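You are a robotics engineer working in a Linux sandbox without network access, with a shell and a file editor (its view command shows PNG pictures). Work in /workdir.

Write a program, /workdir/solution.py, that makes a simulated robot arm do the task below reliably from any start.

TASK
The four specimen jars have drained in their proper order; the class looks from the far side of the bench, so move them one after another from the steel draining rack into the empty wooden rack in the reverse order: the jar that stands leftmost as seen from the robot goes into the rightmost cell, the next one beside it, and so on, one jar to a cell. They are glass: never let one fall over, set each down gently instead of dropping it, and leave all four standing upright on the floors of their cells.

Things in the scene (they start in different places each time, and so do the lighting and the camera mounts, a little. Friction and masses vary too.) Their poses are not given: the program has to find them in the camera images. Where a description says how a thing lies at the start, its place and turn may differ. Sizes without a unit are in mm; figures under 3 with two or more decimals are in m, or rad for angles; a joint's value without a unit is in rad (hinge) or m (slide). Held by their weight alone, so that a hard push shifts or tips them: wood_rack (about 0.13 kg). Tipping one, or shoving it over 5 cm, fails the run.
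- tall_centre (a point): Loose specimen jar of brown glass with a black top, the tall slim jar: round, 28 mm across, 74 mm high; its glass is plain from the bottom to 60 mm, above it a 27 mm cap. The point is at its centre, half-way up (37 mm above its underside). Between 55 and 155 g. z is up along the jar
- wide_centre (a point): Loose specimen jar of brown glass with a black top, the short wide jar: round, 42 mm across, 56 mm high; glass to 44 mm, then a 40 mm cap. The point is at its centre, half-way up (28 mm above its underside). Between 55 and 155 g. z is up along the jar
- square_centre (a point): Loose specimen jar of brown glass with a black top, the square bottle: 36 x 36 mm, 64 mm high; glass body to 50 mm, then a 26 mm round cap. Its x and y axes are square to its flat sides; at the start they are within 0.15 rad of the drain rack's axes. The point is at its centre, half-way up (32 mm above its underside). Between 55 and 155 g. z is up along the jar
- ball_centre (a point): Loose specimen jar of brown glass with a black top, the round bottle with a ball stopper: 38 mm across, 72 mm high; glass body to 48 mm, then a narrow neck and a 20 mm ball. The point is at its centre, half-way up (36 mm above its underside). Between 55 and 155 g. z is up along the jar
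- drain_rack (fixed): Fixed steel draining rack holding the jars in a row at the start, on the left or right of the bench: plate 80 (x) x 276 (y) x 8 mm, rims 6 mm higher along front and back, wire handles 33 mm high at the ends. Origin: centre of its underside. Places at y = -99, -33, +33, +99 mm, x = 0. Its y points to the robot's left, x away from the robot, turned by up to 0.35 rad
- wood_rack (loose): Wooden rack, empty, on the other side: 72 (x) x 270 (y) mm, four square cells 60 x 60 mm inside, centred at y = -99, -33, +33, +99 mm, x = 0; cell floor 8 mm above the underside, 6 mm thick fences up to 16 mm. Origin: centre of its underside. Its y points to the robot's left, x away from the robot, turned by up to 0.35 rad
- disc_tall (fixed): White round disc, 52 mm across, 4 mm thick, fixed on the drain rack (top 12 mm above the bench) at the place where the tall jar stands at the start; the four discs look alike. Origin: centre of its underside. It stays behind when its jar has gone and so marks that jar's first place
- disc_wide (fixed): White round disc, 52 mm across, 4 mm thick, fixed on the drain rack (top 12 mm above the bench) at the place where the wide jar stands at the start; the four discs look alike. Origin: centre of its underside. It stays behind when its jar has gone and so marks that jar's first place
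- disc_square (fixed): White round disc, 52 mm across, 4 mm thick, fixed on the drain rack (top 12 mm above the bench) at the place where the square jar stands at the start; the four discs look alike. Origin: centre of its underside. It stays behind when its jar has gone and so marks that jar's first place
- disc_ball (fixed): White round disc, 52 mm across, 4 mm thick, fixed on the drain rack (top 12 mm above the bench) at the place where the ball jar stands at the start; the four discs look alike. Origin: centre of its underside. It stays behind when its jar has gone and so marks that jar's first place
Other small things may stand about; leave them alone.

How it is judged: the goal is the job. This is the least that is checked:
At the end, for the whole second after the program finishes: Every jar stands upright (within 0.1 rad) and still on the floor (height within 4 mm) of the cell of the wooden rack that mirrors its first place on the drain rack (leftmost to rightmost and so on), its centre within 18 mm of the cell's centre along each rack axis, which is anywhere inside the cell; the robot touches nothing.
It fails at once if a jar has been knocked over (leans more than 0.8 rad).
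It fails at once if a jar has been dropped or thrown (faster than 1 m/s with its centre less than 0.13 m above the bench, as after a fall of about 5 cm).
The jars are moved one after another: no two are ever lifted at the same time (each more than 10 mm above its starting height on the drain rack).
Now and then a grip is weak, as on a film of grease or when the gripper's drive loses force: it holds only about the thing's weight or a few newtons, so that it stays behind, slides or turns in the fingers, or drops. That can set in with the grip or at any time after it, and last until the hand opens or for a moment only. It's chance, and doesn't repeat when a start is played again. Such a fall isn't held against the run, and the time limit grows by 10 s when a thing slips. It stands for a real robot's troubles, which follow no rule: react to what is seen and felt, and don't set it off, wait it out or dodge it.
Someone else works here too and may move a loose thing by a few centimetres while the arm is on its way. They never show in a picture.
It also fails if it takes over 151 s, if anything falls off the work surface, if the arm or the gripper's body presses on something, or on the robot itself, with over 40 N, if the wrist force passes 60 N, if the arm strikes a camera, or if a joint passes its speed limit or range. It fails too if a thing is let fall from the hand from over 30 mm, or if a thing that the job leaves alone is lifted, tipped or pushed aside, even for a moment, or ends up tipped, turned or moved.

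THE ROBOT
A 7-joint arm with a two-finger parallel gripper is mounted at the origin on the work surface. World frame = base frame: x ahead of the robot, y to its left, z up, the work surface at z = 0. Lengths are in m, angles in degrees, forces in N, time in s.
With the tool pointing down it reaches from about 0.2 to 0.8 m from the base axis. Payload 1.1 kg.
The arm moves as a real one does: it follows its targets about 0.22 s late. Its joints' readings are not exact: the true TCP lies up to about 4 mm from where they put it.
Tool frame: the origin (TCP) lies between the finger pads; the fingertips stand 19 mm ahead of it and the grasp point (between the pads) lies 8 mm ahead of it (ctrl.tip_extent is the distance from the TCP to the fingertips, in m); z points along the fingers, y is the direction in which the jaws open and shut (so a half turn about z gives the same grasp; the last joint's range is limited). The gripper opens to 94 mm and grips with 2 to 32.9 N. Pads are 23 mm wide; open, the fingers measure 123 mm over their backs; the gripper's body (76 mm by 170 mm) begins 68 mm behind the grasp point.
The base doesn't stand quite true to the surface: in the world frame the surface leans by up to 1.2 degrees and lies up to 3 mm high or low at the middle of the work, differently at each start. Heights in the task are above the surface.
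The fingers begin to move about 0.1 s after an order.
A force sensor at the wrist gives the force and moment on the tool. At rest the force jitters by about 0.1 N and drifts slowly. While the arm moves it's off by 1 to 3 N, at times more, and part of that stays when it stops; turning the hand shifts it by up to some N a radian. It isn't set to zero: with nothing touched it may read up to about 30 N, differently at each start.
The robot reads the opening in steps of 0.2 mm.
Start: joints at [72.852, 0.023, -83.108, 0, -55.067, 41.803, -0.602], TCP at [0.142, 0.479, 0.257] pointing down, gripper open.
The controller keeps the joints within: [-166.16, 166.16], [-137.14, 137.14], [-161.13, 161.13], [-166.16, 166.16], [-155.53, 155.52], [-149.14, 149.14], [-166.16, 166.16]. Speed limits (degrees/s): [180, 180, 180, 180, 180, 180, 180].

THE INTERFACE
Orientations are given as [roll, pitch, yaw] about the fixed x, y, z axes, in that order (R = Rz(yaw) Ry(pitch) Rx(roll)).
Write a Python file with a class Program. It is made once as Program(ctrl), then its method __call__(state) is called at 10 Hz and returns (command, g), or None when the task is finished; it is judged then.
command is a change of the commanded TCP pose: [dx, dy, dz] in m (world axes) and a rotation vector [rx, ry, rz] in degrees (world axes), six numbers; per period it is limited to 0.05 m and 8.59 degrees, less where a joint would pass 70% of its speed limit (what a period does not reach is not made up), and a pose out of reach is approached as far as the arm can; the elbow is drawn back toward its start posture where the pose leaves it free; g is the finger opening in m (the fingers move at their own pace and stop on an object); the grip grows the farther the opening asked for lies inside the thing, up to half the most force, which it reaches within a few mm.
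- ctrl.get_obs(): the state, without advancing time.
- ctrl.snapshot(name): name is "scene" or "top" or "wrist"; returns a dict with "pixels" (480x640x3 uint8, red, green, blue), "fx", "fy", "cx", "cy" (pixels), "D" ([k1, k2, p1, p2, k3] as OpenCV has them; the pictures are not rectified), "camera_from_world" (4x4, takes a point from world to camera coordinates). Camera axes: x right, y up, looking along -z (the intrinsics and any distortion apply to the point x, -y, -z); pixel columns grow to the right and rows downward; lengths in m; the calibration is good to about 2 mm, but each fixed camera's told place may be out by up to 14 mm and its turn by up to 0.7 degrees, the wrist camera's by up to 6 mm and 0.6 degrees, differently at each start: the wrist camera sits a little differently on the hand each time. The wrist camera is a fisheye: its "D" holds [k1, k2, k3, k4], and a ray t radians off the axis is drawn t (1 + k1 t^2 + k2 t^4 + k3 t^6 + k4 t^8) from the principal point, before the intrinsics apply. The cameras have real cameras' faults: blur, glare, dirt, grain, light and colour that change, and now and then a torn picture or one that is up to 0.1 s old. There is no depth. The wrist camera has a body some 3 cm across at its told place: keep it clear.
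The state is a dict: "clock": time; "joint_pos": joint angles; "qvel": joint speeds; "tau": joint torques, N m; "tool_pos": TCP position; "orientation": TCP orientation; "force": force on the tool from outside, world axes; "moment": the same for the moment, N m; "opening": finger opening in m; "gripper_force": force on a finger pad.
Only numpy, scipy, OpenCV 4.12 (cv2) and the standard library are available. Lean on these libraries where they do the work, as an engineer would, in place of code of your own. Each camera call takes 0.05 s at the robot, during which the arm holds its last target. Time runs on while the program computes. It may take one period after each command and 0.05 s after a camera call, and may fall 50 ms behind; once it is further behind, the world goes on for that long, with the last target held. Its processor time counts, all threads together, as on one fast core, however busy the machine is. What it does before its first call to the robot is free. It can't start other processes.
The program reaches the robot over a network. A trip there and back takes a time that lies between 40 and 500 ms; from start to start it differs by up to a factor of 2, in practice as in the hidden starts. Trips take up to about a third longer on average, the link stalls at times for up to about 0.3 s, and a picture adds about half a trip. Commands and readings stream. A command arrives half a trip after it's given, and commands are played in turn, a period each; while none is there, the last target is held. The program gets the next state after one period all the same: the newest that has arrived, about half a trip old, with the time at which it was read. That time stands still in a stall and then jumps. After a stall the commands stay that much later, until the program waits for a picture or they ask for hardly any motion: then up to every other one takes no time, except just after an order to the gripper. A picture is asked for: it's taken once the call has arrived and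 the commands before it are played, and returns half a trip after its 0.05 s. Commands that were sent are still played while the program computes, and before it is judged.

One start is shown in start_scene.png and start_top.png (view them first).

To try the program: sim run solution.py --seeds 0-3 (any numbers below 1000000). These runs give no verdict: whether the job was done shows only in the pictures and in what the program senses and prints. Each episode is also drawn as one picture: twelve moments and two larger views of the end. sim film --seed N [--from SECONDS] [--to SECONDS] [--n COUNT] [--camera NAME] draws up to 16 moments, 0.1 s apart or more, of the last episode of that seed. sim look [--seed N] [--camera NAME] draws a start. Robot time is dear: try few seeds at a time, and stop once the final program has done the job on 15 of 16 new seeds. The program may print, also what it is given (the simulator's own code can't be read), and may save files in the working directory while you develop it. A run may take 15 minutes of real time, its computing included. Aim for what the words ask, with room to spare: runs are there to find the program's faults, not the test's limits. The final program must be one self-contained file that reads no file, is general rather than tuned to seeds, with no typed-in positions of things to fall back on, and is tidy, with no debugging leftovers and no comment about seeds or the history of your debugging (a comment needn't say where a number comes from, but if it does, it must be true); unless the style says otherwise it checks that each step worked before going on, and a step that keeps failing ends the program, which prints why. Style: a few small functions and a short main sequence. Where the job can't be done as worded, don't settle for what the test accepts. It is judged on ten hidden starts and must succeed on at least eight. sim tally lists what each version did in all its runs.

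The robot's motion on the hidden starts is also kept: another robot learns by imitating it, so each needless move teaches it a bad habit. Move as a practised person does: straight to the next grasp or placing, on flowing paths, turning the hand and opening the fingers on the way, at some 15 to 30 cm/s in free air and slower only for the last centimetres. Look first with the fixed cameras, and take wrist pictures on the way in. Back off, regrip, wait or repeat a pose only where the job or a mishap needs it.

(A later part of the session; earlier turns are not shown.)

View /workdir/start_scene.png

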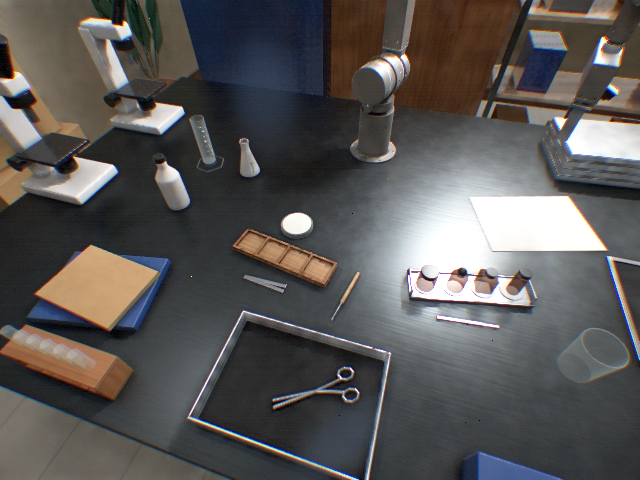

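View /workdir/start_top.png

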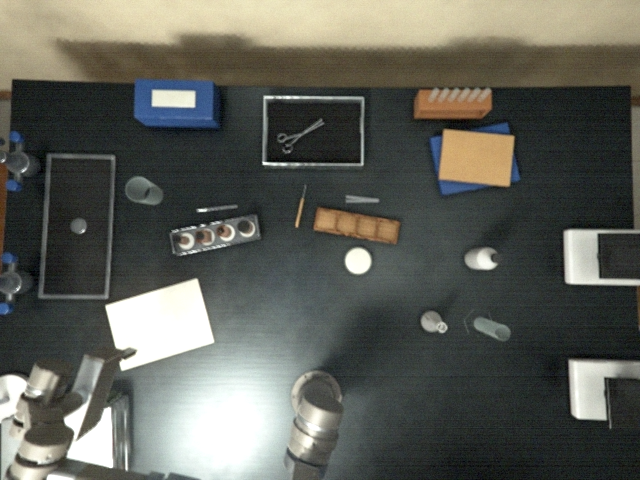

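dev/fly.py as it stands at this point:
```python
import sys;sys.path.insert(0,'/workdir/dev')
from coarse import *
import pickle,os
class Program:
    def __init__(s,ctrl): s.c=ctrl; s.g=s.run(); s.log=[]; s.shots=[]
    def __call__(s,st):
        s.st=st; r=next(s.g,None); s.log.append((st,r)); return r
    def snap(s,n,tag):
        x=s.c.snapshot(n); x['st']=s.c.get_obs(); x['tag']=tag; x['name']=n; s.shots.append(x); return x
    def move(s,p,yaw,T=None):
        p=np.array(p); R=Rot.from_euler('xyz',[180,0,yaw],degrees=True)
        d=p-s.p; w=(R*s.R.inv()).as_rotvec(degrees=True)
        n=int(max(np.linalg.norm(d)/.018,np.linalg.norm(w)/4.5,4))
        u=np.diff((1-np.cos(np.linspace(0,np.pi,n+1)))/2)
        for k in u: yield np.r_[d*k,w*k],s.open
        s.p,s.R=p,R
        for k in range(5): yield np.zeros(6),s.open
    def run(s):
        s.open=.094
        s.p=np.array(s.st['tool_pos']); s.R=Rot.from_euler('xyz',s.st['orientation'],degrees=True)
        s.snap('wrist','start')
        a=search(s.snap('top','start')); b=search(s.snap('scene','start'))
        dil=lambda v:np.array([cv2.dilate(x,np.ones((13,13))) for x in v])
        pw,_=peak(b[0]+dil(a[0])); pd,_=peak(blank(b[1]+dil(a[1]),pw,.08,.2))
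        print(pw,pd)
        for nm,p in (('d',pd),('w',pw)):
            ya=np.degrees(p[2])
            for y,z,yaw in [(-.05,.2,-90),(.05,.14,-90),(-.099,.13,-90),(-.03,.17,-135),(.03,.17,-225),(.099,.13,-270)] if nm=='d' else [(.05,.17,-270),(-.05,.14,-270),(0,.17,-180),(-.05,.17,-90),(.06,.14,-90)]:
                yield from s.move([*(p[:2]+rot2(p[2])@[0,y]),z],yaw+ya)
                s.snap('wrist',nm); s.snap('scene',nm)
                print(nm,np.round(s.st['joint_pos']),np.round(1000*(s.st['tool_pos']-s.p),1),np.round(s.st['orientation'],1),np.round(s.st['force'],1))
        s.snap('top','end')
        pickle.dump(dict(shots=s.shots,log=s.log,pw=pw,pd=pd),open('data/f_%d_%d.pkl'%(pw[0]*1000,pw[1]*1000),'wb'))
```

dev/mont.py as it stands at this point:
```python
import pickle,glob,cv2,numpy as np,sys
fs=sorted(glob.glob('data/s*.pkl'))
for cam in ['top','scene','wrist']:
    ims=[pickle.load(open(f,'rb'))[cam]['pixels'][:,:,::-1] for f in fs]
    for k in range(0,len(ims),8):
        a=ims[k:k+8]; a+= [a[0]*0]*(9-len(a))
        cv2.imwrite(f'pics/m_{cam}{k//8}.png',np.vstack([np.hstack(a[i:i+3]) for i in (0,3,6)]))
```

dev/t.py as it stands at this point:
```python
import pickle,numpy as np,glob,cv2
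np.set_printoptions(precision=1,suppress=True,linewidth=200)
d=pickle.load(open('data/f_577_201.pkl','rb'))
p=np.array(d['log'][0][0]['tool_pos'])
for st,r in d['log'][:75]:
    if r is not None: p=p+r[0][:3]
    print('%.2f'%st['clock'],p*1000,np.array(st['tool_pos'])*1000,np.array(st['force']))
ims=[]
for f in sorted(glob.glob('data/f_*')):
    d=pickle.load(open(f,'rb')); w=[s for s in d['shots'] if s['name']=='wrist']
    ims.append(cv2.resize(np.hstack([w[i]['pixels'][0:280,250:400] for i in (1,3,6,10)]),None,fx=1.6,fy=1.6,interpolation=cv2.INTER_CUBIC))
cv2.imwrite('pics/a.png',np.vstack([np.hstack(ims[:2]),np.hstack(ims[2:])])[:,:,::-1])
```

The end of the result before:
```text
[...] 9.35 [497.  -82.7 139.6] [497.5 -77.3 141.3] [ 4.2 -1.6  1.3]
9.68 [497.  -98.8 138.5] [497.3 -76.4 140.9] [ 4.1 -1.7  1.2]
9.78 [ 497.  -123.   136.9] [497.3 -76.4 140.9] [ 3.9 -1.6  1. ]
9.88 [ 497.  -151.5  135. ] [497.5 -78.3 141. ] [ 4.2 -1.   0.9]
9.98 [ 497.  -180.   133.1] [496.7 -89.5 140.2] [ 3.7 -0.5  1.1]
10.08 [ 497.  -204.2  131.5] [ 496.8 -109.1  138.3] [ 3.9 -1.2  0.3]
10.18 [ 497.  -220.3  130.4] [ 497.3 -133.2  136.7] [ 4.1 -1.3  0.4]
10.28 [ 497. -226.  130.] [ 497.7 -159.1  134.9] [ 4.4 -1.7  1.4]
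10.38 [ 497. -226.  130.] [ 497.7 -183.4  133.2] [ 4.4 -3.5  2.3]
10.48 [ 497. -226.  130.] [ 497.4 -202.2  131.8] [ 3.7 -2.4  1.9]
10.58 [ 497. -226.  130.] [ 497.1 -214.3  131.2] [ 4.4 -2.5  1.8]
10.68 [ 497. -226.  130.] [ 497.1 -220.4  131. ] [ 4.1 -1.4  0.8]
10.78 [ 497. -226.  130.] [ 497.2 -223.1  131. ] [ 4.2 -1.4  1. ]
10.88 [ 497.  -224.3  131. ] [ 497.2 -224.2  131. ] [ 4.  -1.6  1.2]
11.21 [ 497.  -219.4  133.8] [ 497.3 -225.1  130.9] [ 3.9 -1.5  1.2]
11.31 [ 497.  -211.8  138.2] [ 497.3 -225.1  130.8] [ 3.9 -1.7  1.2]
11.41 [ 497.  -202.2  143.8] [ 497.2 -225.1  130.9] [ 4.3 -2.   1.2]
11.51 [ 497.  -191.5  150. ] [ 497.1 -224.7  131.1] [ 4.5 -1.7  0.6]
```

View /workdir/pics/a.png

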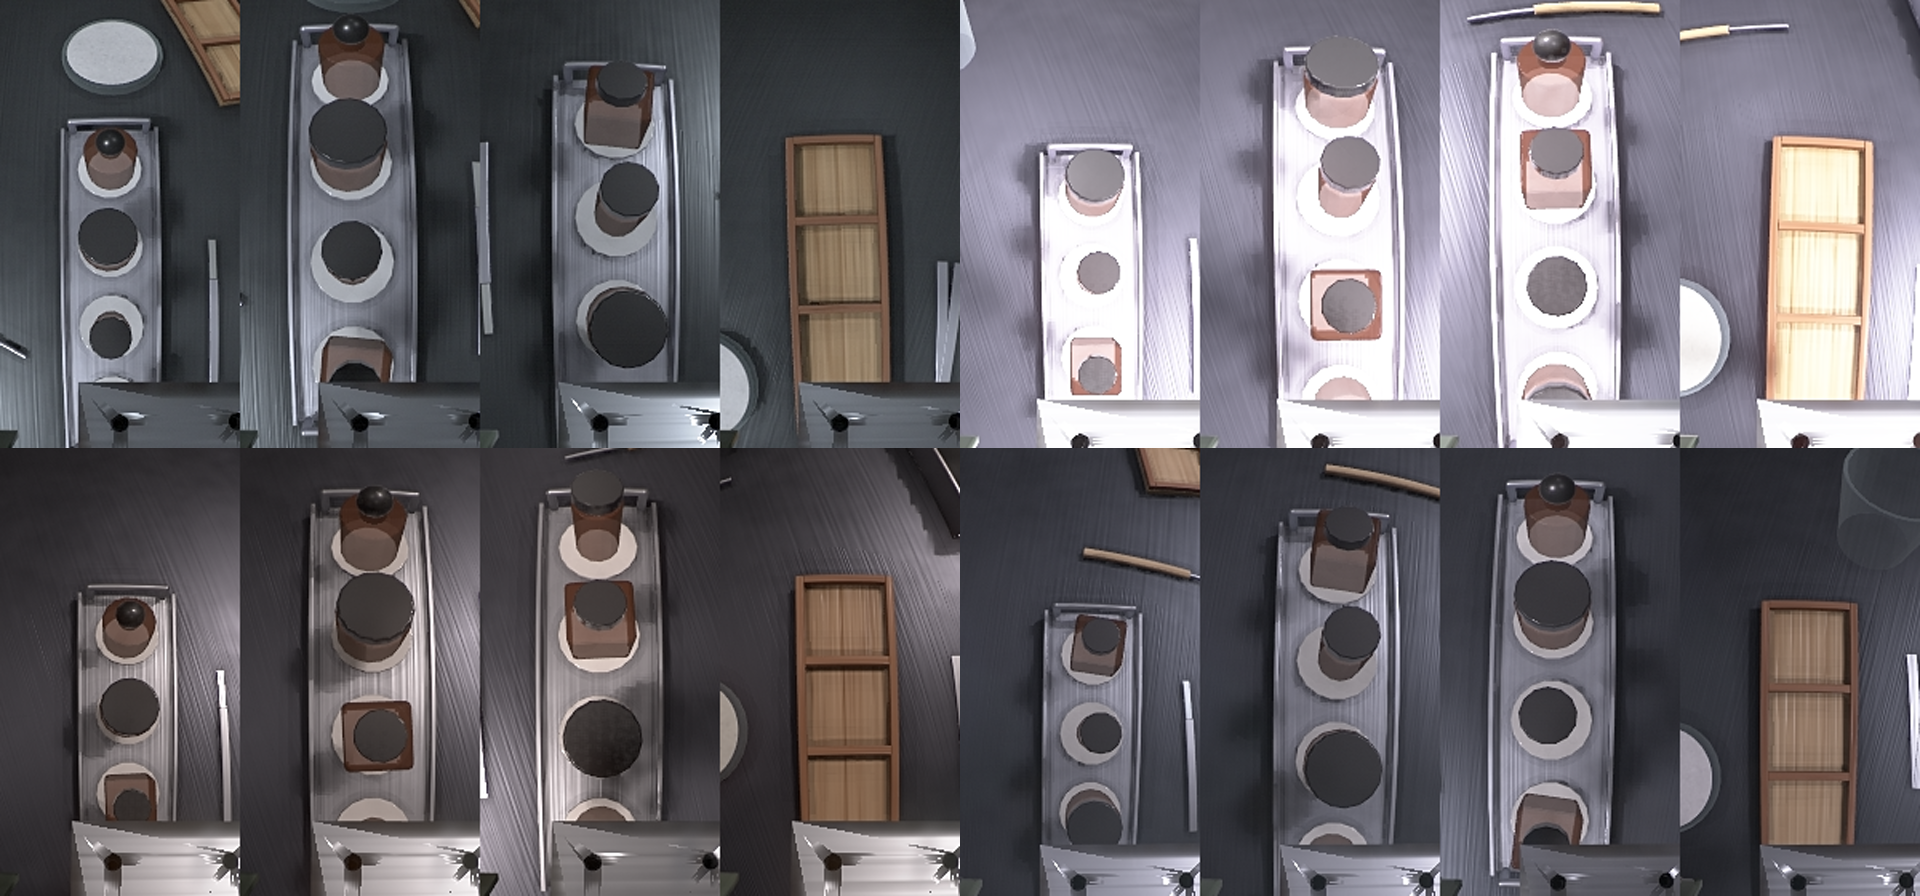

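```bash
cd /workdir; cat > dev/vision.py <<'E'
from collections import namedtuple

import cv2
import numpy as np
from scipy import fft
from scipy.optimize import linear_sum_assignment
from scipy.spatial.transform import Rotation

cv2.setNumThreads(1)

# ---------------------------------------------------------------- the things

Shape = namedtuple("Shape", "radius shoulder top_radius height")
SHAPES = {
    "tall": Shape(0.014, 0.060, 0.0135, 0.074),
    "wide": Shape(0.021, 0.044, 0.020, 0.056),
    "square": Shape(0.018, 0.050, 0.013, 0.064),
    "ball": Shape(0.019, 0.048, 0.010, 0.072),
}
PLACES = (0.099, 0.033, -0.033, -0.099)  # along either rack, from the robot's left
DISC_TOP, FLOOR, FENCE_TOP = 0.012, 0.008, 0.016

# How an outline shows: weights of (brighter inside, redder inside, any contrast).
WOOD_LOOK, FLOOR_LOOK = (0, 0.8, 0.2), (0.8, 0, 0.2)
STEEL_LOOK, DISC_LOOK = (0, 0, 0.8), (1, 0, 0)
GLASS_LOOK, CAP_LOOK = (0, 0.6, 0.6), (-0.2, -0.2, 0.8)

# The camera's bracket in the tool frame: its screw holes and its outline.
BRACKET_HOLES = np.zeros((4, 3))
BRACKET = np.array([[-.058,.012,-.09],[-.058,-.012,-.09],[-.03,.012,-.09],[-.03,-.012,-.09]])

Edges = namedtuple("Edges", "points normals looks")


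def pose(xyz=(0, 0, 0), rotvec=(0, 0, 0)):
    matrix = np.eye(4)
    matrix[:3, :3] = cv2.Rodrigues(np.array(rotvec, float))[0]
    matrix[:3, 3] = xyz
    return matrix


def planar(x, y, yaw=0.0, z=0.0):
    return pose((x, y, z), (0, 0, yaw))


def apply(matrix, points):
    return points @ matrix[:3, :3].T + matrix[:3, 3]


def box(xs, ys, zs):
    return np.array([(x, y, z) for x in xs for y in ys for z in zs])


def rings(radius, *heights):
    a = np.linspace(0, 2 * np.pi, 20, endpoint=False)
    return np.vstack([np.c_[radius * np.cos(a), radius * np.sin(a), 0 * a + z] for z in heights])


def jar_solids(kind):
    """Corner points of a jar's top and of its glass; the origin is the middle of its underside."""
    r, shoulder, top_r, height = SHAPES[kind]
    glass = box((-r, r), (-r, r), (0, shoulder)) if kind == "square" else rings(r, 0, shoulder)
    if kind == "ball":
        return np.vstack([rings(top_r * np.cos(a), height - top_r * (1 - np.sin(a)))
                          for a in np.linspace(-1.2, 1.2, 7)]), glass
    return rings(top_r, shoulder, height), glass


SOLIDS = {kind: jar_solids(kind) for kind in SHAPES}


def jar_parts(kind, place):
    return [(apply(place, solid), look) for solid, look in zip(SOLIDS[kind], (CAP_LOOK, GLASS_LOOK))]


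def drain_parts(eye):
    discs = [(rings(0.026, DISC_TOP) + (0, y, 0), DISC_LOOK) for y in PLACES]
    return discs + [(box((-0.04, 0.04), (-0.138, 0.138), (0, 0.014)), STEEL_LOOK)]


def wood_parts(eye):
    parts = []
    for y in PLACES:
        cell = np.array([[-0.03, y - 0.03, FENCE_TOP], [0.03, y + 0.03, FENCE_TOP]])
        seen = np.clip(shadow(cell, eye, FLOOR), cell[0, :2], cell[1, :2])
        parts.append((box(seen[:, 0], seen[:, 1], (FLOOR,)), FLOOR_LOOK))
    return parts + [(box((-0.036, 0.036), (-0.135, 0.135), (0, FENCE_TOP)), WOOD_LOOK)]


RACK_PARTS = {"drain": drain_parts, "wood": wood_parts}


def hand_solids(opening, holding):
    """Convex pieces, in the tool frame, that cover the hand and what it holds."""
    gap = opening / 2 - 0.002
    solids = [box((-0.04, 0.04), (-0.087, 0.087), (-0.17, -0.058)), BRACKET]
    solids += [box((-0.015, 0.015), (s * gap, s * (gap + 0.022)), (-0.06, 0.021)) for s in (1, -1)]
    return solids + [rings(0.024, -0.035, 0.05)] * holding


# ---------------------------------------------------------------- pictures

def project(shot, points):
    """Pixels of points given in camera coordinates."""
    p = (points * (1, -1, -1)).reshape(-1, 1, 3)
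    matrix = np.array([[shot["fx"], 0, shot["cx"]], [0, shot["fy"], shot["cy"]], [0, 0, 1.0]])
    lens = cv2.fisheye if len(shot["D"]) == 4 else cv2
    p[..., 2] = np.maximum(p[..., 2], 1e-3)
    pixels = lens.projectPoints(p, np.zeros(3), np.zeros(3), matrix, np.array(shot["D"], float))[0]
    return pixels.reshape(*points.shape[:-1], 2)


def shadow(points, eye, z=DISC_TOP):
    """Where the rays from the eye through the points meet a level plane."""
    drop = np.maximum(eye[2] - points[..., 2:], 0.01)
    return eye[:2] + (points[..., :2] - eye[:2]) * (eye[2] - z) / drop


def visible_edges(parts, eye, step=0.004):
    """Points along the outlines of convex parts, listed front to back, as the eye sees them.

    A part whose look is None only hides what comes after it."""
    found, fronts = [], []
    for corners, look in parts:
        flat = shadow(corners, eye).astype(np.float32)
        loop = cv2.convexHull(flat, returnPoints=False).ravel()
        if len(loop) < 3:
            continue
        loop = np.append(loop, loop[0])
        sides = np.diff(flat[loop], axis=0)
        lengths = np.linalg.norm(sides, axis=1)
        inward = sides[:, ::-1] * (-1, 1) / lengths[:, None]
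        if look is not None:
            ends = np.r_[0, np.cumsum(lengths)]
            along = np.arange(step / 2, ends[-1], step)
            points = np.stack([np.interp(along, ends, c) for c in corners[loop].T], 1)
            spots, keep = shadow(points, eye), np.ones(len(along), bool)
            for normals, offsets in fronts:
                keep &= (spots @ normals.T - offsets).min(1) < -0.0015
            normals = inward[np.searchsorted(ends, along) - 1]
            found.append((points[keep], normals[keep], np.tile(look, (keep.sum(), 1))))
        if look in (None, CAP_LOOK, GLASS_LOOK):
            fronts.append((inward, (inward * flat[loop[:-1]]).sum(1)))
    return Edges(*map(np.vstack, zip(*found)))


def doubled(vectors):
    """Vectors with their angles doubled, so that opposite ones agree."""
    x, y = vectors[..., 0], vectors[..., 1]
    return np.stack([x * x - y * y, 2 * x * y], -1) / (np.hypot(x, y)[..., None] + 1e-6)


def signature(normals, looks):
    """The weights with which edges read a Plan's six feature maps."""
    return np.hstack([normals, normals, doubled(normals)]) * np.repeat(looks, 2, axis=1)


class Plan:
    """A picture redrawn as seen from straight above a frame's origin, as maps of edge strength."""

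    CELL = 0.0015

    def __init__(self, shot, camera_from_frame, half_size, hidden):
        self.from_camera = np.linalg.inv(camera_from_frame)
        self.eye = self.from_camera[:3, 3]
        self.pixel = np.linalg.norm(self.eye) / shot["fx"]
        blocks = np.ceil(np.array(half_size) / self.CELL / 8).astype(int) + 1
        self.centre = 8 * blocks - 8.5
        xs, ys = ((np.arange(-n, n) + 0.5) * 8 * self.CELL for n in blocks)
        grid = np.stack(np.broadcast_arrays(xs[:, None], ys, DISC_TOP), -1)
        source = project(shot, apply(camera_from_frame, grid)).astype(np.float32)
        source = cv2.resize(source, None, fx=8, fy=8)[8:-8, 8:-8]
        image = cv2.remap(shot["pixels"], source, None, cv2.INTER_CUBIC).astype(np.float32)
        clear = cv2.inRange(source, (2, 2), (637, 477))
        for solid in hidden:
            hull = cv2.convexHull(self.cells(shadow(solid, self.eye))[:, ::-1].astype(np.int32))
            cv2.fillConvexPoly(clear, hull, 0)
        self.clear = cv2.erode(clear, np.ones((3, 3))) > 0
        image = cv2.GaussianBlur(image, (0, 0), max(0.6, 0.4 * self.pixel / self.CELL))
        light, red = self.slopes(image @ np.float32([0.3, 0.5, 0.2])), self.slopes(image[..., 0] - image[..., 2])
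        self.features = np.dstack([light, red, doubled(light)])

    def slopes(self, channel):
        """Gradients, levelled so that every clear edge counts about the same."""
        dx, dy = cv2.Sobel(channel, -1, 0, 1), cv2.Sobel(channel, -1, 1, 0)
        size = cv2.magnitude(dx, dy)
        sample = size[::4, ::4][self.clear[::4, ::4]]
        grain, strong = np.percentile(sample, (50, 97)) if len(sample) else (0, 0)
        gain = self.clear / (cv2.dilate(size, np.ones((3, 3))) + np.float32(1.5 * grain + 0.1 * strong + 4))
        return np.dstack([dx * gain, dy * gain])

    def cells(self, spots):
        return spots / self.CELL + self.centre

    def read(self, spots):
        """The features at an (n, m, 2) array of spots."""
        where = self.cells(spots)[..., ::-1].astype(np.float32)
        return np.dstack([cv2.remap(np.ascontiguousarray(self.features[..., k:k + 3]), where, None, cv2.INTER_LINEAR) for k in (0, 3)])

    def shown(self, spots):
        where = self.cells(spots)[None, :, ::-1].astype(np.float32)
        return cv2.remap(self.clear.view(np.uint8), where, None, cv2.INTER_NEAREST)[0] > 0

    def match(self, edges, yaws, reach):
        """Mean edge strength for every turn and shift of a model; returns it and the (x, y, yaw) of each."""
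        coarse = cv2.pyrDown(self.features)
        size = [fft.next_fast_len(n, real=True) for n in coarse.shape[:2]]
        spectra = fft.rfft2(coarse.transpose(2, 0, 1), size)
        clear = fft.rfft2(self.clear[::2, ::2].astype(np.float32), size)
        steps = [np.arange(-n, n + 1) for n in np.ceil(np.array(reach) / (2 * self.CELL)).astype(int)]
        scores = []
        for yaw in yaws:
            turn = planar(0, 0, yaw)
            at = np.rint(self.cells(shadow(apply(turn, edges.points), self.eye)) / 2).astype(int) % size
            weights = np.c_[signature(edges.normals @ turn[:2, :2].T, edges.looks), np.ones(len(at))]
            stamp = np.zeros((7, *size), np.float32)
            np.add.at(stamp, (slice(None), at[:, 0], at[:, 1]), weights.T)
            stamp = fft.rfft2(stamp).conj()
            total, count = fft.irfft2(np.array([(spectra * stamp[:6]).sum(0), clear * stamp[6]]), size)[:, steps[0][:, None], steps[1]]
            scores.append(total / (np.maximum(count, 0) + 25))
        yaw, x, y = np.meshgrid(yaws, steps[0] * 2 * self.CELL, steps[1] * 2 * self.CELL, indexing="ij")
        return np.array(scores), np.stack([x, y, yaw], -1)

    def nearest_edges(self, spots, edges, reach):
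        """How far along each normal the picture's edge lies, and its strength."""
        offsets = np.linspace(-reach, reach, 17)
        profile = self.read(spots[:, None] + offsets[:, None] * edges.normals[:, None])
        profile = np.einsum("nmc,nc->nm", profile, signature(edges.normals, edges.looks))
        best = (profile * (1 - 0.4 * (offsets / reach) ** 2)).argmax(1)
        inner = np.clip(best, 1, 15)
        before, peak, after = (profile[np.arange(len(best)), inner + k] for k in (-1, 0, 1))
        vertex = np.clip((after - before) / np.maximum(2 * (2 * peak - before - after), 1e-3), -1, 1)
        return offsets[inner] + vertex * reach / 8, np.maximum(peak, 0) * (best == inner)


# ---------------------------------------------------------------- the estimate

class Jar:
    def __init__(self, place):
        self.place = place
        self.kind = "ball"
        self.rack = "drain"  # the frame its pose is kept in; None while it is held or lost
        self.pose = planar(0, PLACES[place], z=DISC_TOP)


class World:
    """A Kalman filter over the cameras' mounting errors, the bench's lean and the racks' poses."""

    # "shake" is the error of the hand's pose in the current wrist picture.
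    SPREADS = {
        "wrist": [0.0035] * 3 + [0.005] * 3,
        "scene": [0.008] * 3 + [0.007] * 3,
        "top": [0.008] * 3 + [0.007] * 3,
        "bench": [0.003, 0.012, 0.012],
        "drain": [0.05, 0.05, 0.1],
        "wood": [0.05, 0.05, 0.1],
        "shake": [0.0] * 4,
    }

    def __init__(self):
        spreads = np.concatenate(list(self.SPREADS.values()))
        ends = np.cumsum([len(s) for s in self.SPREADS.values()])
        self.at = dict(zip(self.SPREADS, np.split(np.arange(len(spreads)), ends[:-1])))
        self.x, self.cov = np.zeros(len(spreads)), np.diag(spreads ** 2)
        self.jars = [Jar(place) for place in range(4)]
        self.votes = np.zeros((4, 4))

    def frame(self, name, x=None):
        """A rack's pose in the world."""
        x = self.x if x is None else x
        height, lean_x, lean_y = x[self.at["bench"]]
        px, py, yaw = x[self.at[name]]
        return pose((0.5, 0, height), (lean_x, lean_y, 0)) @ planar(px - 0.5, py, yaw)

    def camera(self, shot, x=None):
        """The corrected camera_from_world."""
        x = self.x if x is None else x
        error = x[self.at[shot["name"]]]
        matrix = pose(error[:3], error[3:]) @ shot["camera_from_world"]
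        if shot["name"] == "wrist":
            *shift, yaw = x[self.at["shake"]]
            tcp = shot["hand"][:3, 3]
            matrix = matrix @ pose(tcp, (0, 0, -yaw)) @ pose(-tcp - shift)
        return matrix

    def forget(self, name, cov):
        at = self.at[name]
        self.cov[at], self.cov[:, at] = 0, 0
        self.cov[np.ix_(at, at)] = cov

    def begin(self, shot):
        """Prepare for a new picture, which may be a little older than the hand's pose told with it."""
        self.x[self.at["shake"]] = 0
        self.forget("shake", np.diag([0.0007, 0.0007, 0.0007, 0.001]) ** 2 + np.outer(shot["twist"], shot["twist"]) * 0.04 ** 2)
        for name in RACK_PARTS:
            self.cov[self.at[name], self.at[name]] += np.square([0.0003, 0.0003, 0.001])

    def plan(self, shot, frame, half_size):
        camera = self.camera(shot)
        hand = shot["hand"]
        if shot["name"] == "wrist":
            hand = hand @ np.eye(4)
        hidden = [apply(np.linalg.inv(frame) @ hand, solid) for solid in shot["solids"]]
        return Plan(shot, camera @ frame, half_size, hidden)

    def rack_edges(self, name, eye):
        jars = sorted((j for j in self.jars if j.rack == name), key=lambda j: np.linalg.norm(j.pose[:3, 3] - eye))
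        parts = [(solid, look if name == "drain" else None) for j in jars for solid, look in jar_parts(j.kind, j.pose)]
        return visible_edges(parts + RACK_PARTS[name](eye), eye)

    def shifted(self, name, shift):
        """The state with a rack shifted in its own frame."""
        x = self.x.copy()
        x[self.at[name]] += planar(0, 0, x[self.at[name][2]])[:3, :3] @ shift
        return x

    def linearise(self, shot, name, plan, x):
        """The rack's edges, their spots in the plan, and how they move along their normals with the state."""
        def placed(state):
            return plan.from_camera @ self.camera(shot, state) @ self.frame(name, state)

        here = placed(x)
        edges = self.rack_edges(name, apply(np.linalg.inv(here), plan.eye))
        edges = edges._replace(normals=edges.normals @ here[:2, :2].T)
        spots = shadow(apply(here, edges.points), plan.eye)
        slopes = np.zeros((len(spots), len(x)))
        for k in np.concatenate([self.at[n] for n in (shot["name"], name, "bench", "shake")]):
            nudged = x.copy()
            nudged[k] += 1e-4
            slopes[:, k] = ((shadow(apply(placed(nudged), edges.points), plan.eye) - spots) * edges.normals).sum(1) / 1e-4
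        return edges, spots, slopes

    def refine(self, shot, name, plan, start):
        """An iterated, robust filter step on a rack's edges; returns the state, its covariance and the fit's quality."""
        edges, spots, slopes = self.linearise(shot, name, plan, start)
        information, x = np.linalg.inv(self.cov), start
        noise = 0.0004 + 0.4 * plan.pixel
        for reach in (0.005, 0.004, 0.003, 0.003):
            moved = spots + (slopes @ (x - start))[:, None] * edges.normals
            offsets, strength = plan.nearest_edges(moved, edges, reach + 0.5 * plan.pixel)
            weights = strength / (1 + (offsets / (0.5 * reach)) ** 2)
            weights = weights / (noise ** 2 * (2 + weights.sum() / 40))
            gained = information + slopes.T @ (slopes * weights[:, None])
            x = x + np.linalg.solve(gained, slopes.T @ (weights * offsets) + information @ (self.x - x))
        quality = (strength * (abs(offsets) < 2 * noise)).sum() / (plan.shown(moved).sum() + 25)
        self.last = (plan, moved, offsets, strength)
        return x, np.linalg.inv(gained), quality

    def track(self, shot, name):
        """Update a rack from a picture. Returns the fit's quality; a poor fit is not used."""
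        plan = self.plan(shot, self.frame(name), (0.15, 0.23))
        edges, spots, slopes = self.linearise(shot, name, plan, self.x)
        shown = plan.shown(spots)
        if shown.sum() < 60:
            return 0.0
        own = slopes[shown][:, self.at[name]] @ planar(0, 0, self.x[self.at[name][2]])[:3, :3]
        as_shift = np.linalg.lstsq(own, slopes[shown], rcond=None)[0]
        spread = as_shift @ self.cov @ as_shift.T + np.diag([0.003, 0.003, 0.02]) ** 2
        loose = name == "wood"
        scores, shifts = plan.match(edges, np.arange(-6, 7) * 0.035 if loose else (-0.03, 0, 0.03), (0.055, 0.055))
        surprise = np.einsum("...i,ij,...j", shifts, np.linalg.inv(spread), shifts)
        best = np.unravel_index((scores - np.minimum(0.005 * surprise, 0.08 if loose else 1)).argmax(), scores.shape)
        before = self.cov.copy()
        moved = loose and surprise[best] > 9
        if moved:
            self.forget(name, np.diag([0.03, 0.03, 0.1]) ** 2)
        x, cov, quality = self.refine(shot, name, plan, self.shifted(name, shifts[best]))
        self.info = (shown.sum(), scores[best], shifts[best], surprise[best], quality)
        if quality < 0.2:
            self.cov = before
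            return quality
        self.x, self.cov = x, cov
        return quality

    def identify(self, shot):
        """Tell the jars on the draining rack apart by how well each shape fits each place."""
        plan = self.plan(shot, self.frame("drain"), (0.15, 0.23))
        near = np.array([(dx, dy) for dx in (-1, 0, 1) for dy in (-1, 0, 1)]) * 0.001
        for jar in self.jars:
            if jar.rack != "drain":
                continue
            for k, kind in enumerate(SHAPES):
                edges = visible_edges(jar_parts(kind, jar.pose), plan.eye, 0.003)
                spots = shadow(edges.points, plan.eye)
                fits = np.einsum("nmc,nc->m", plan.read(spots[:, None] + near), signature(edges.normals, edges.looks))
                self.votes[jar.place, k] += fits.max() / len(spots) * 0.002 / plan.pixel
        for place, k in zip(*linear_sum_assignment(-self.votes)):
            self.jars[place].kind = list(SHAPES)[k]

    def find_racks(self, shots):
        """Search both halves of the bench in the fixed cameras' pictures for the two racks."""
        found = {}
        for side in (1, -1):
            origin = planar(0.52, 0.22 * side)
            plans = [self.plan(shot, origin, (0.3, 0.34)) for shot in shots]
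            for name in RACK_PARTS:
                total = 0
                for plan in plans:
                    scores, shifts = plan.match(self.rack_edges(name, plan.eye), np.arange(-6, 7) * 0.06, (0.21, 0.18))
                    # The cameras disagree by some centimetres until they are calibrated.
                    total = total + np.array([cv2.blur(cv2.dilate(s, np.ones((11, 11))), (5, 5)) for s in scores])
                best = np.unravel_index(total.argmax(), total.shape)
                found[name, side] = total[best], shifts[best] + (*origin[:2, 3], 0)
        side = max((1, -1), key=lambda s: found["drain", s][0] + found["wood", -s][0])
        self.found=found
        self.x[self.at["drain"]], self.x[self.at["wood"]] = found["drain", side][1], found["wood", -side][1]
E
cat > dev/util.py <<'E'
import sys;sys.path.insert(0,'/workdir/dev')
import pickle,glob,time
from vision import *
np.set_printoptions(precision=3,suppress=True,linewidth=200)
def prep(s,name,st):
    s['name']=name; H=np.eye(4);H[:3,:3]=Rotation.from_euler('xyz',st['orientation'],degrees=True).as_matrix();H[:3,3]=st['tool_pos']
    s['hand']=H; s['twist']=np.zeros(4); s['solids']=hand_solids(st['opening'],False); s['camera_from_world']=np.array(s['camera_from_world']); return s
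def draw(w,shot,name,k=3,size=(480,320)):
    T=w.camera(shot)@w.frame(name); eye=np.linalg.inv(T)[:3,3]
    uv=project(shot,apply(T,w.rack_edges(name,eye).points))
    c=np.clip(uv,0,[639,479]).mean(0); 
    A=np.array([[k,0,size[0]/2-k*c[0]],[0,k,size[1]/2-k*c[1]]])
    im=cv2.warpAffine(shot['pixels'][:,:,::-1],A,size,flags=cv2.INTER_CUBIC)
    for p in uv@A[:,:2].T+A[:,2]: cv2.circle(im,tuple(np.rint(p*8).astype(int).tolist()),6,(0,255,0),-1,cv2.LINE_AA,3)
    return im
def sheet(ims,n,fn):
    ims=ims+[ims[0]*0]*(-len(ims)%n)
    cv2.imwrite(fn,np.vstack([np.hstack(ims[i:i+n]) for i in range(0,len(ims),n)]))
E
cat > dev/t1.py <<'E'
from util import *
ims=[]
for f in sorted(glob.glob('data/s*.pkl')):
    d=pickle.load(open(f,'rb')); S=[prep(d[n],n,d['st']) for n in ('scene','top')]
    w=World(); t=time.process_time(); w.find_racks(S); t1=time.process_time()
    print(f[5:9],{k[0][0]+str(k[1]):round(float(v[0]),2) for k,v in w.found.items()},'%.2f'%(t1-t))
    for s in S:
        w.begin(s)
        for n in ('wood','drain'):
            t=time.process_time();w.track(s,n); print('   ',s['name'],n,'%d %.2f %s %.1f q %.2f'%w.info,'%.3f'%(time.process_time()-t))
        w.identify(s)
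    print('   ',[j.kind for j in w.jars], w.x[6:18]*1000)
    ims+=[draw(w,S[0],'drain',3,(480,240)),draw(w,S[0],'wood',3,(480,240))]
sheet(ims,4,'pics/a.png')
E
export OMP_NUM_THREADS=1 OPENBLAS_NUM_THREADS=1; python3 dev/t1.py
```

View /workdir/pics/a.png

```text
s000 {'d1': 0.55, 'w1': 0.35, 'd-1': 0.34, 'w-1': 0.93} 1.59
    scene wood 396 0.48 [0.    0.015 0.   ] 0.1 q 0.64 0.031
    scene drain 511 0.28 [-0.018  0.006  0.03 ] 0.2 q 0.48 0.025
    top wood 407 0.48 [ 0.015 -0.009  0.   ] 1.2 q 0.54 0.029
    top drain 502 0.38 [0.006 0.009 0.   ] 5.6 q 0.49 0.024
    ['wide', 'ball', 'tall', 'square'] [  4.266  -2.171 -10.347  -1.671  -0.518   6.012   2.808   6.735  12.266   5.366  -1.511  -6.119]
s001 {'d1': 0.31, 'w1': 1.11, 'd-1': 0.66, 'w-1': 0.46} 0.52
    scene wood 401 0.50 [0.006 0.012 0.   ] 0.1 q 0.68 0.030
    scene drain 529 0.31 [0.003 0.003 0.   ] 0.0 q 0.46 0.026
    top wood 408 0.59 [ 0.003 -0.012  0.   ] 0.7 q 0.67 0.030
    top drain 501 0.50 [0.    0.003 0.   ] 0.6 q 0.61 0.025
    ['square', 'wide', 'ball', 'tall'] [ 3.971 -3.381 -0.851 -2.542 -0.896  0.233  4.334 -0.484  3.508  0.505 -1.886 -1.314]
s002 {'d1': 0.45, 'w1': 0.31, 'd-1': 0.46, 'w-1': 0.92} 1.58
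    scene wood 397 0.40 [-0.009  0.009  0.   ] 0.1 q 0.48 0.029
    scene drain 522 0.21 [-0.015  0.     0.03 ] 0.2 q 0.39 0.025
    top wood 409 0.55 [ 0.015 -0.003  0.   ] 1.0 q 0.59 0.029
    top drain 504 0.39 [0.003 0.003 0.   ] 1.0 q 0.53 0.025
    ['ball', 'wide', 'square', 'tall'] [ 1.958  6.496 -0.679  4.555  0.257  6.615 -0.476  6.793  9.112  5.616 -0.484 -6.245]
s003 {'d1': 0.43, 'w1': 1.09, 'd-1': 0.69, 'w-1': 0.36} 0.48
    scene wood 402 0.47 [ 0.012 -0.012  0.   ] 0.1 q 0.62 0.041
    scene drain 530 0.30 [ 0.003 -0.009  0.03 ] 0.1 q 0.46 0.028
    top wood 408 0.62 [-0.015  0.018  0.   ] 2.4 q 0.67 0.032
    top drain 503 0.48 [0. 0. 0.] 0.0 q 0.62 0.026
    ['square', 'ball', 'tall', 'wide'] [-6.266 -5.832 -3.014 -2.168  4.339  1.701 -5.211 -3.913  2.579 -4.271  4.159 -1.6  ]
s004 {'d1': 0.29, 'w1': 0.88, 'd-1': 0.56, 'w-1': 0.31} 0.35
    scene wood 401 0.35 [0.    0.003 0.   ] 0.0 q 0.55 0.030
    scene drain 516 0.18 [0.012 0.    0.03 ] 0.1 q 0.33 0.026
    top wood 408 0.55 [0.    0.006 0.   ] 0.1 q 0.63 0.029
    top drain 495 0.43 [-0.006  0.006  0.   ] 4.4 q 0.53 0.025
    ['tall', 'wide', 'ball', 'square'] [-1.912 -0.09   3.998  2.322 -0.78   6.095 -1.385 -2.997 -3.596  0.199  2.546 -4.543]
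s005 {'d1': 0.52, 'w1': 0.27, 'd-1': 0.28, 'w-1': 0.85} 0.31
    scene wood 398 0.43 [0.006 0.009 0.   ] 0.0 q 0.59 0.029
    scene drain 510 0.20 [0.009 0.012 0.   ] 0.1 q 0.37 0.025
    top wood 408 0.47 [-0.009 -0.006  0.   ] 0.5 q 0.51 0.029
    top drain 507 0.35 [0.003 0.    0.   ] 0.5 q 0.48 0.025
    ['square', 'ball', 'wide', 'tall'] [ 0.016  0.064  5.413 -1.268 -0.645  2.433  0.464 -2.637  5.888 -2.683 -2.025 -1.465]
s006 {'d1': 0.62, 'w1': 0.39, 'd-1': 0.37, 'w-1': 0.95} 0.32
    scene wood 398 0.43 [0.006 0.    0.   ] 0.0 q 0.58 0.029
    scene drain 513 0.20 [0.    0.009 0.   ] 0.0 q 0.37 0.025
    top wood 408 0.53 [-0.003  0.003  0.   ] 0.1 q 0.56 0.030
    top drain 506 0.50 [0.009 0.    0.   ] 5.2 q 0.64 0.026
    ['tall', 'wide', 'square', 'ball'] [ 0.72   4.374  3.987  4.253  6.813  5.726 -0.395  0.786 -5.741 -1.572 -0.704 -8.523]
s007 {'d1': 0.4, 'w1': 1.07, 'd-1': 0.68, 'w-1': 0.5} 0.81
    scene wood 402 0.48 [0.006 0.009 0.   ] 0.0 q 0.68 0.029
    scene drain 535 0.30 [ 0.003  0.009 -0.03 ] 0.1 q 0.45 0.025
    top wood 408 0.56 [ 0.    -0.006  0.   ] 0.2 q 0.66 0.030
    top drain 504 0.47 [0.009 0.    0.   ] 5.7 q 0.62 0.025
    ['square', 'tall', 'ball', 'wide'] [ 1.475  1.572  1.355  2.378 -8.855 -1.743  2.06   1.249  1.754  0.067 -0.673  6.028]
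s008 {'d1': 0.68, 'w1': 0.37, 'd-1': 0.42, 'w-1': 0.91} 0.32
    scene wood 394 0.35 [0.006 0.006 0.   ] 0.0 q 0.40 0.030
    scene drain 531 0.27 [0.003 0.012 0.   ] 0.1 q 0.46 0.027
    top wood 407 0.61 [-0.009 -0.006  0.   ] 0.5 q 0.67 0.031
    top drain 501 0.50 [0.003 0.    0.   ] 0.5 q 0.63 0.026
    ['ball', 'square', 'wide', 'tall'] [ 1.52  -3.39   0.568 -2.768  2.167 -2.482  1.822 -2.061  4.861 -3.394 -0.278 -0.237]
s009 {'d1': 0.45, 'w1': 0.39, 'd-1': 0.33, 'w-1': 0.64} 0.34
    scene wood 398 0.50 [0.009 0.006 0.   ] 0.0 q 0.61 0.030
    scene drain 521 0.23 [0.003 0.    0.03 ] 0.1 q 0.43 0.026
    top wood 407 0.15 [-0.021 -0.003  0.   ] 1.9 q 0.15 0.031
    top drain 505 0.35 [-0.009  0.006  0.   ] 0.5 q 0.44 0.025
    ['wide', 'square', 'tall', 'ball'] [-2.628 -2.37   0.297 -0.801  4.19   0.044 -2.121 -2.733 -0.511 -1.6    1.957 -1.553]
s010 {'d1': 0.24, 'w1': 0.78, 'd-1': 0.48, 'w-1': 0.3} 1.23
    scene wood 401 0.44 [-0.009  0.012  0.   ] 0.1 q 0.55 0.029
    scene drain 520 0.27 [-0.009  0.006  0.03 ] 0.1 q 0.45 0.026
    top wood 407 0.36 [ 0.018 -0.003  0.   ] 1.5 q 0.42 0.029
    top drain 497 0.27 [0. 0. 0.] 0.0 q 0.37 0.025
    ['wide', 'ball', 'square', 'tall'] [ 1.62   2.775 -3.15   1.433  0.536  2.248 -0.049  5.181 12.851  5.213 -0.467 -2.558]
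s011 {'d1': 0.57, 'w1': 0.3, 'd-1': 0.48, 'w-1': 1.04} 0.32
    scene wood 398 0.45 [0.009 0.006 0.   ] 0.0 q 0.60 0.029
    scene drain 499 0.19 [0.006 0.009 0.   ] 0.0 q 0.35 0.025
    top wood 409 0.54 [-0.003 -0.009  0.   ] 0.4 q 0.60 0.029
    top drain 505 0.45 [0. 0. 0.] 0.0 q 0.60 0.025
    ['square', 'tall', 'wide', 'ball'] [ 2.877 -2.41  -1.339 -0.559  1.224  2.866  2.794  0.292  7.057  0.603 -2.427 -4.286]
s012 {'d1': 0.37, 'w1': 0.96, 'd-1': 0.5, 'w-1': 0.3} 0.35
    scene wood 400 0.45 [0.009 0.    0.035] 0.1 q 0.60 0.030
    scene drain 525 0.28 [0.009 0.006 0.   ] 0.0 q 0.44 0.026
    top wood 409 0.51 [-0.009  0.006  0.   ] 0.5 q 0.55 0.030
    top drain 506 0.34 [0.003 0.    0.   ] 0.7 q 0.44 0.024
    ['ball', 'square', 'wide', 'tall'] [-2.941 -2.163 -0.57  -3.036  2.138 -2.23  -2.337 -1.262 11.943  0.089  1.86   1.754]
s013 {'d1': 0.29, 'w1': 0.97, 'd-1': 0.49, 'w-1': 0.36} 0.32
    scene wood 403 0.42 [-0.009 -0.006  0.   ] 0.0 q 0.59 0.030
    scene drain 522 0.23 [-0.015 -0.003  0.03 ] 0.2 q 0.36 0.026
    top wood 408 0.52 [0.015 0.015 0.   ] 1.9 q 0.57 0.029
    top drain 506 0.35 [ 0.003  0.    -0.03 ] 2.8 q 0.46 0.025
    ['ball', 'square', 'wide', 'tall'] [ 0.16   0.847 -7.75   2.318 -0.716 -0.467 -1.521  5.781  5.271  5.896  2.838  0.995]
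s014 {'d1': 0.26, 'w1': 0.82, 'd-1': 0.4, 'w-1': 0.26} 0.32
    scene wood 399 0.36 [0.009 0.003 0.   ] 0.0 q 0.53 0.036
    scene drain 521 0.21 [0.009 0.003 0.03 ] 0.1 q 0.37 0.030
    top wood 407 0.52 [0.    0.006 0.   ] 0.1 q 0.54 0.030
    top drain 504 0.26 [0.003 0.003 0.   ] 1.3 q 0.32 0.026
    ['ball', 'wide', 'square', 'tall'] [-1.796 -0.855 -0.942 -0.568 -0.859 -0.522 -2.011 -0.361 -1.839 -0.275  1.33   1.772]
s015 {'d1': 0.58, 'w1': 0.44, 'd-1': 0.33, 'w-1': 1.02} 1.29
    scene wood 399 0.48 [0.006 0.012 0.   ] 0.1 q 0.64 0.033
    scene drain 504 0.24 [0.    0.006 0.   ] 0.0 q 0.40 0.026
    top wood 408 0.52 [0. 0. 0.] 0.0 q 0.64 0.030
    top drain 502 0.43 [0.003 0.006 0.   ] 2.9 q 0.57 0.026
    ['wide', 'ball', 'tall', 'square'] [ 0.774 -4.084 -6.947 -2.777  3.59   2.603  0.254  1.836  6.997  2.254  2.137 -4.339]
```

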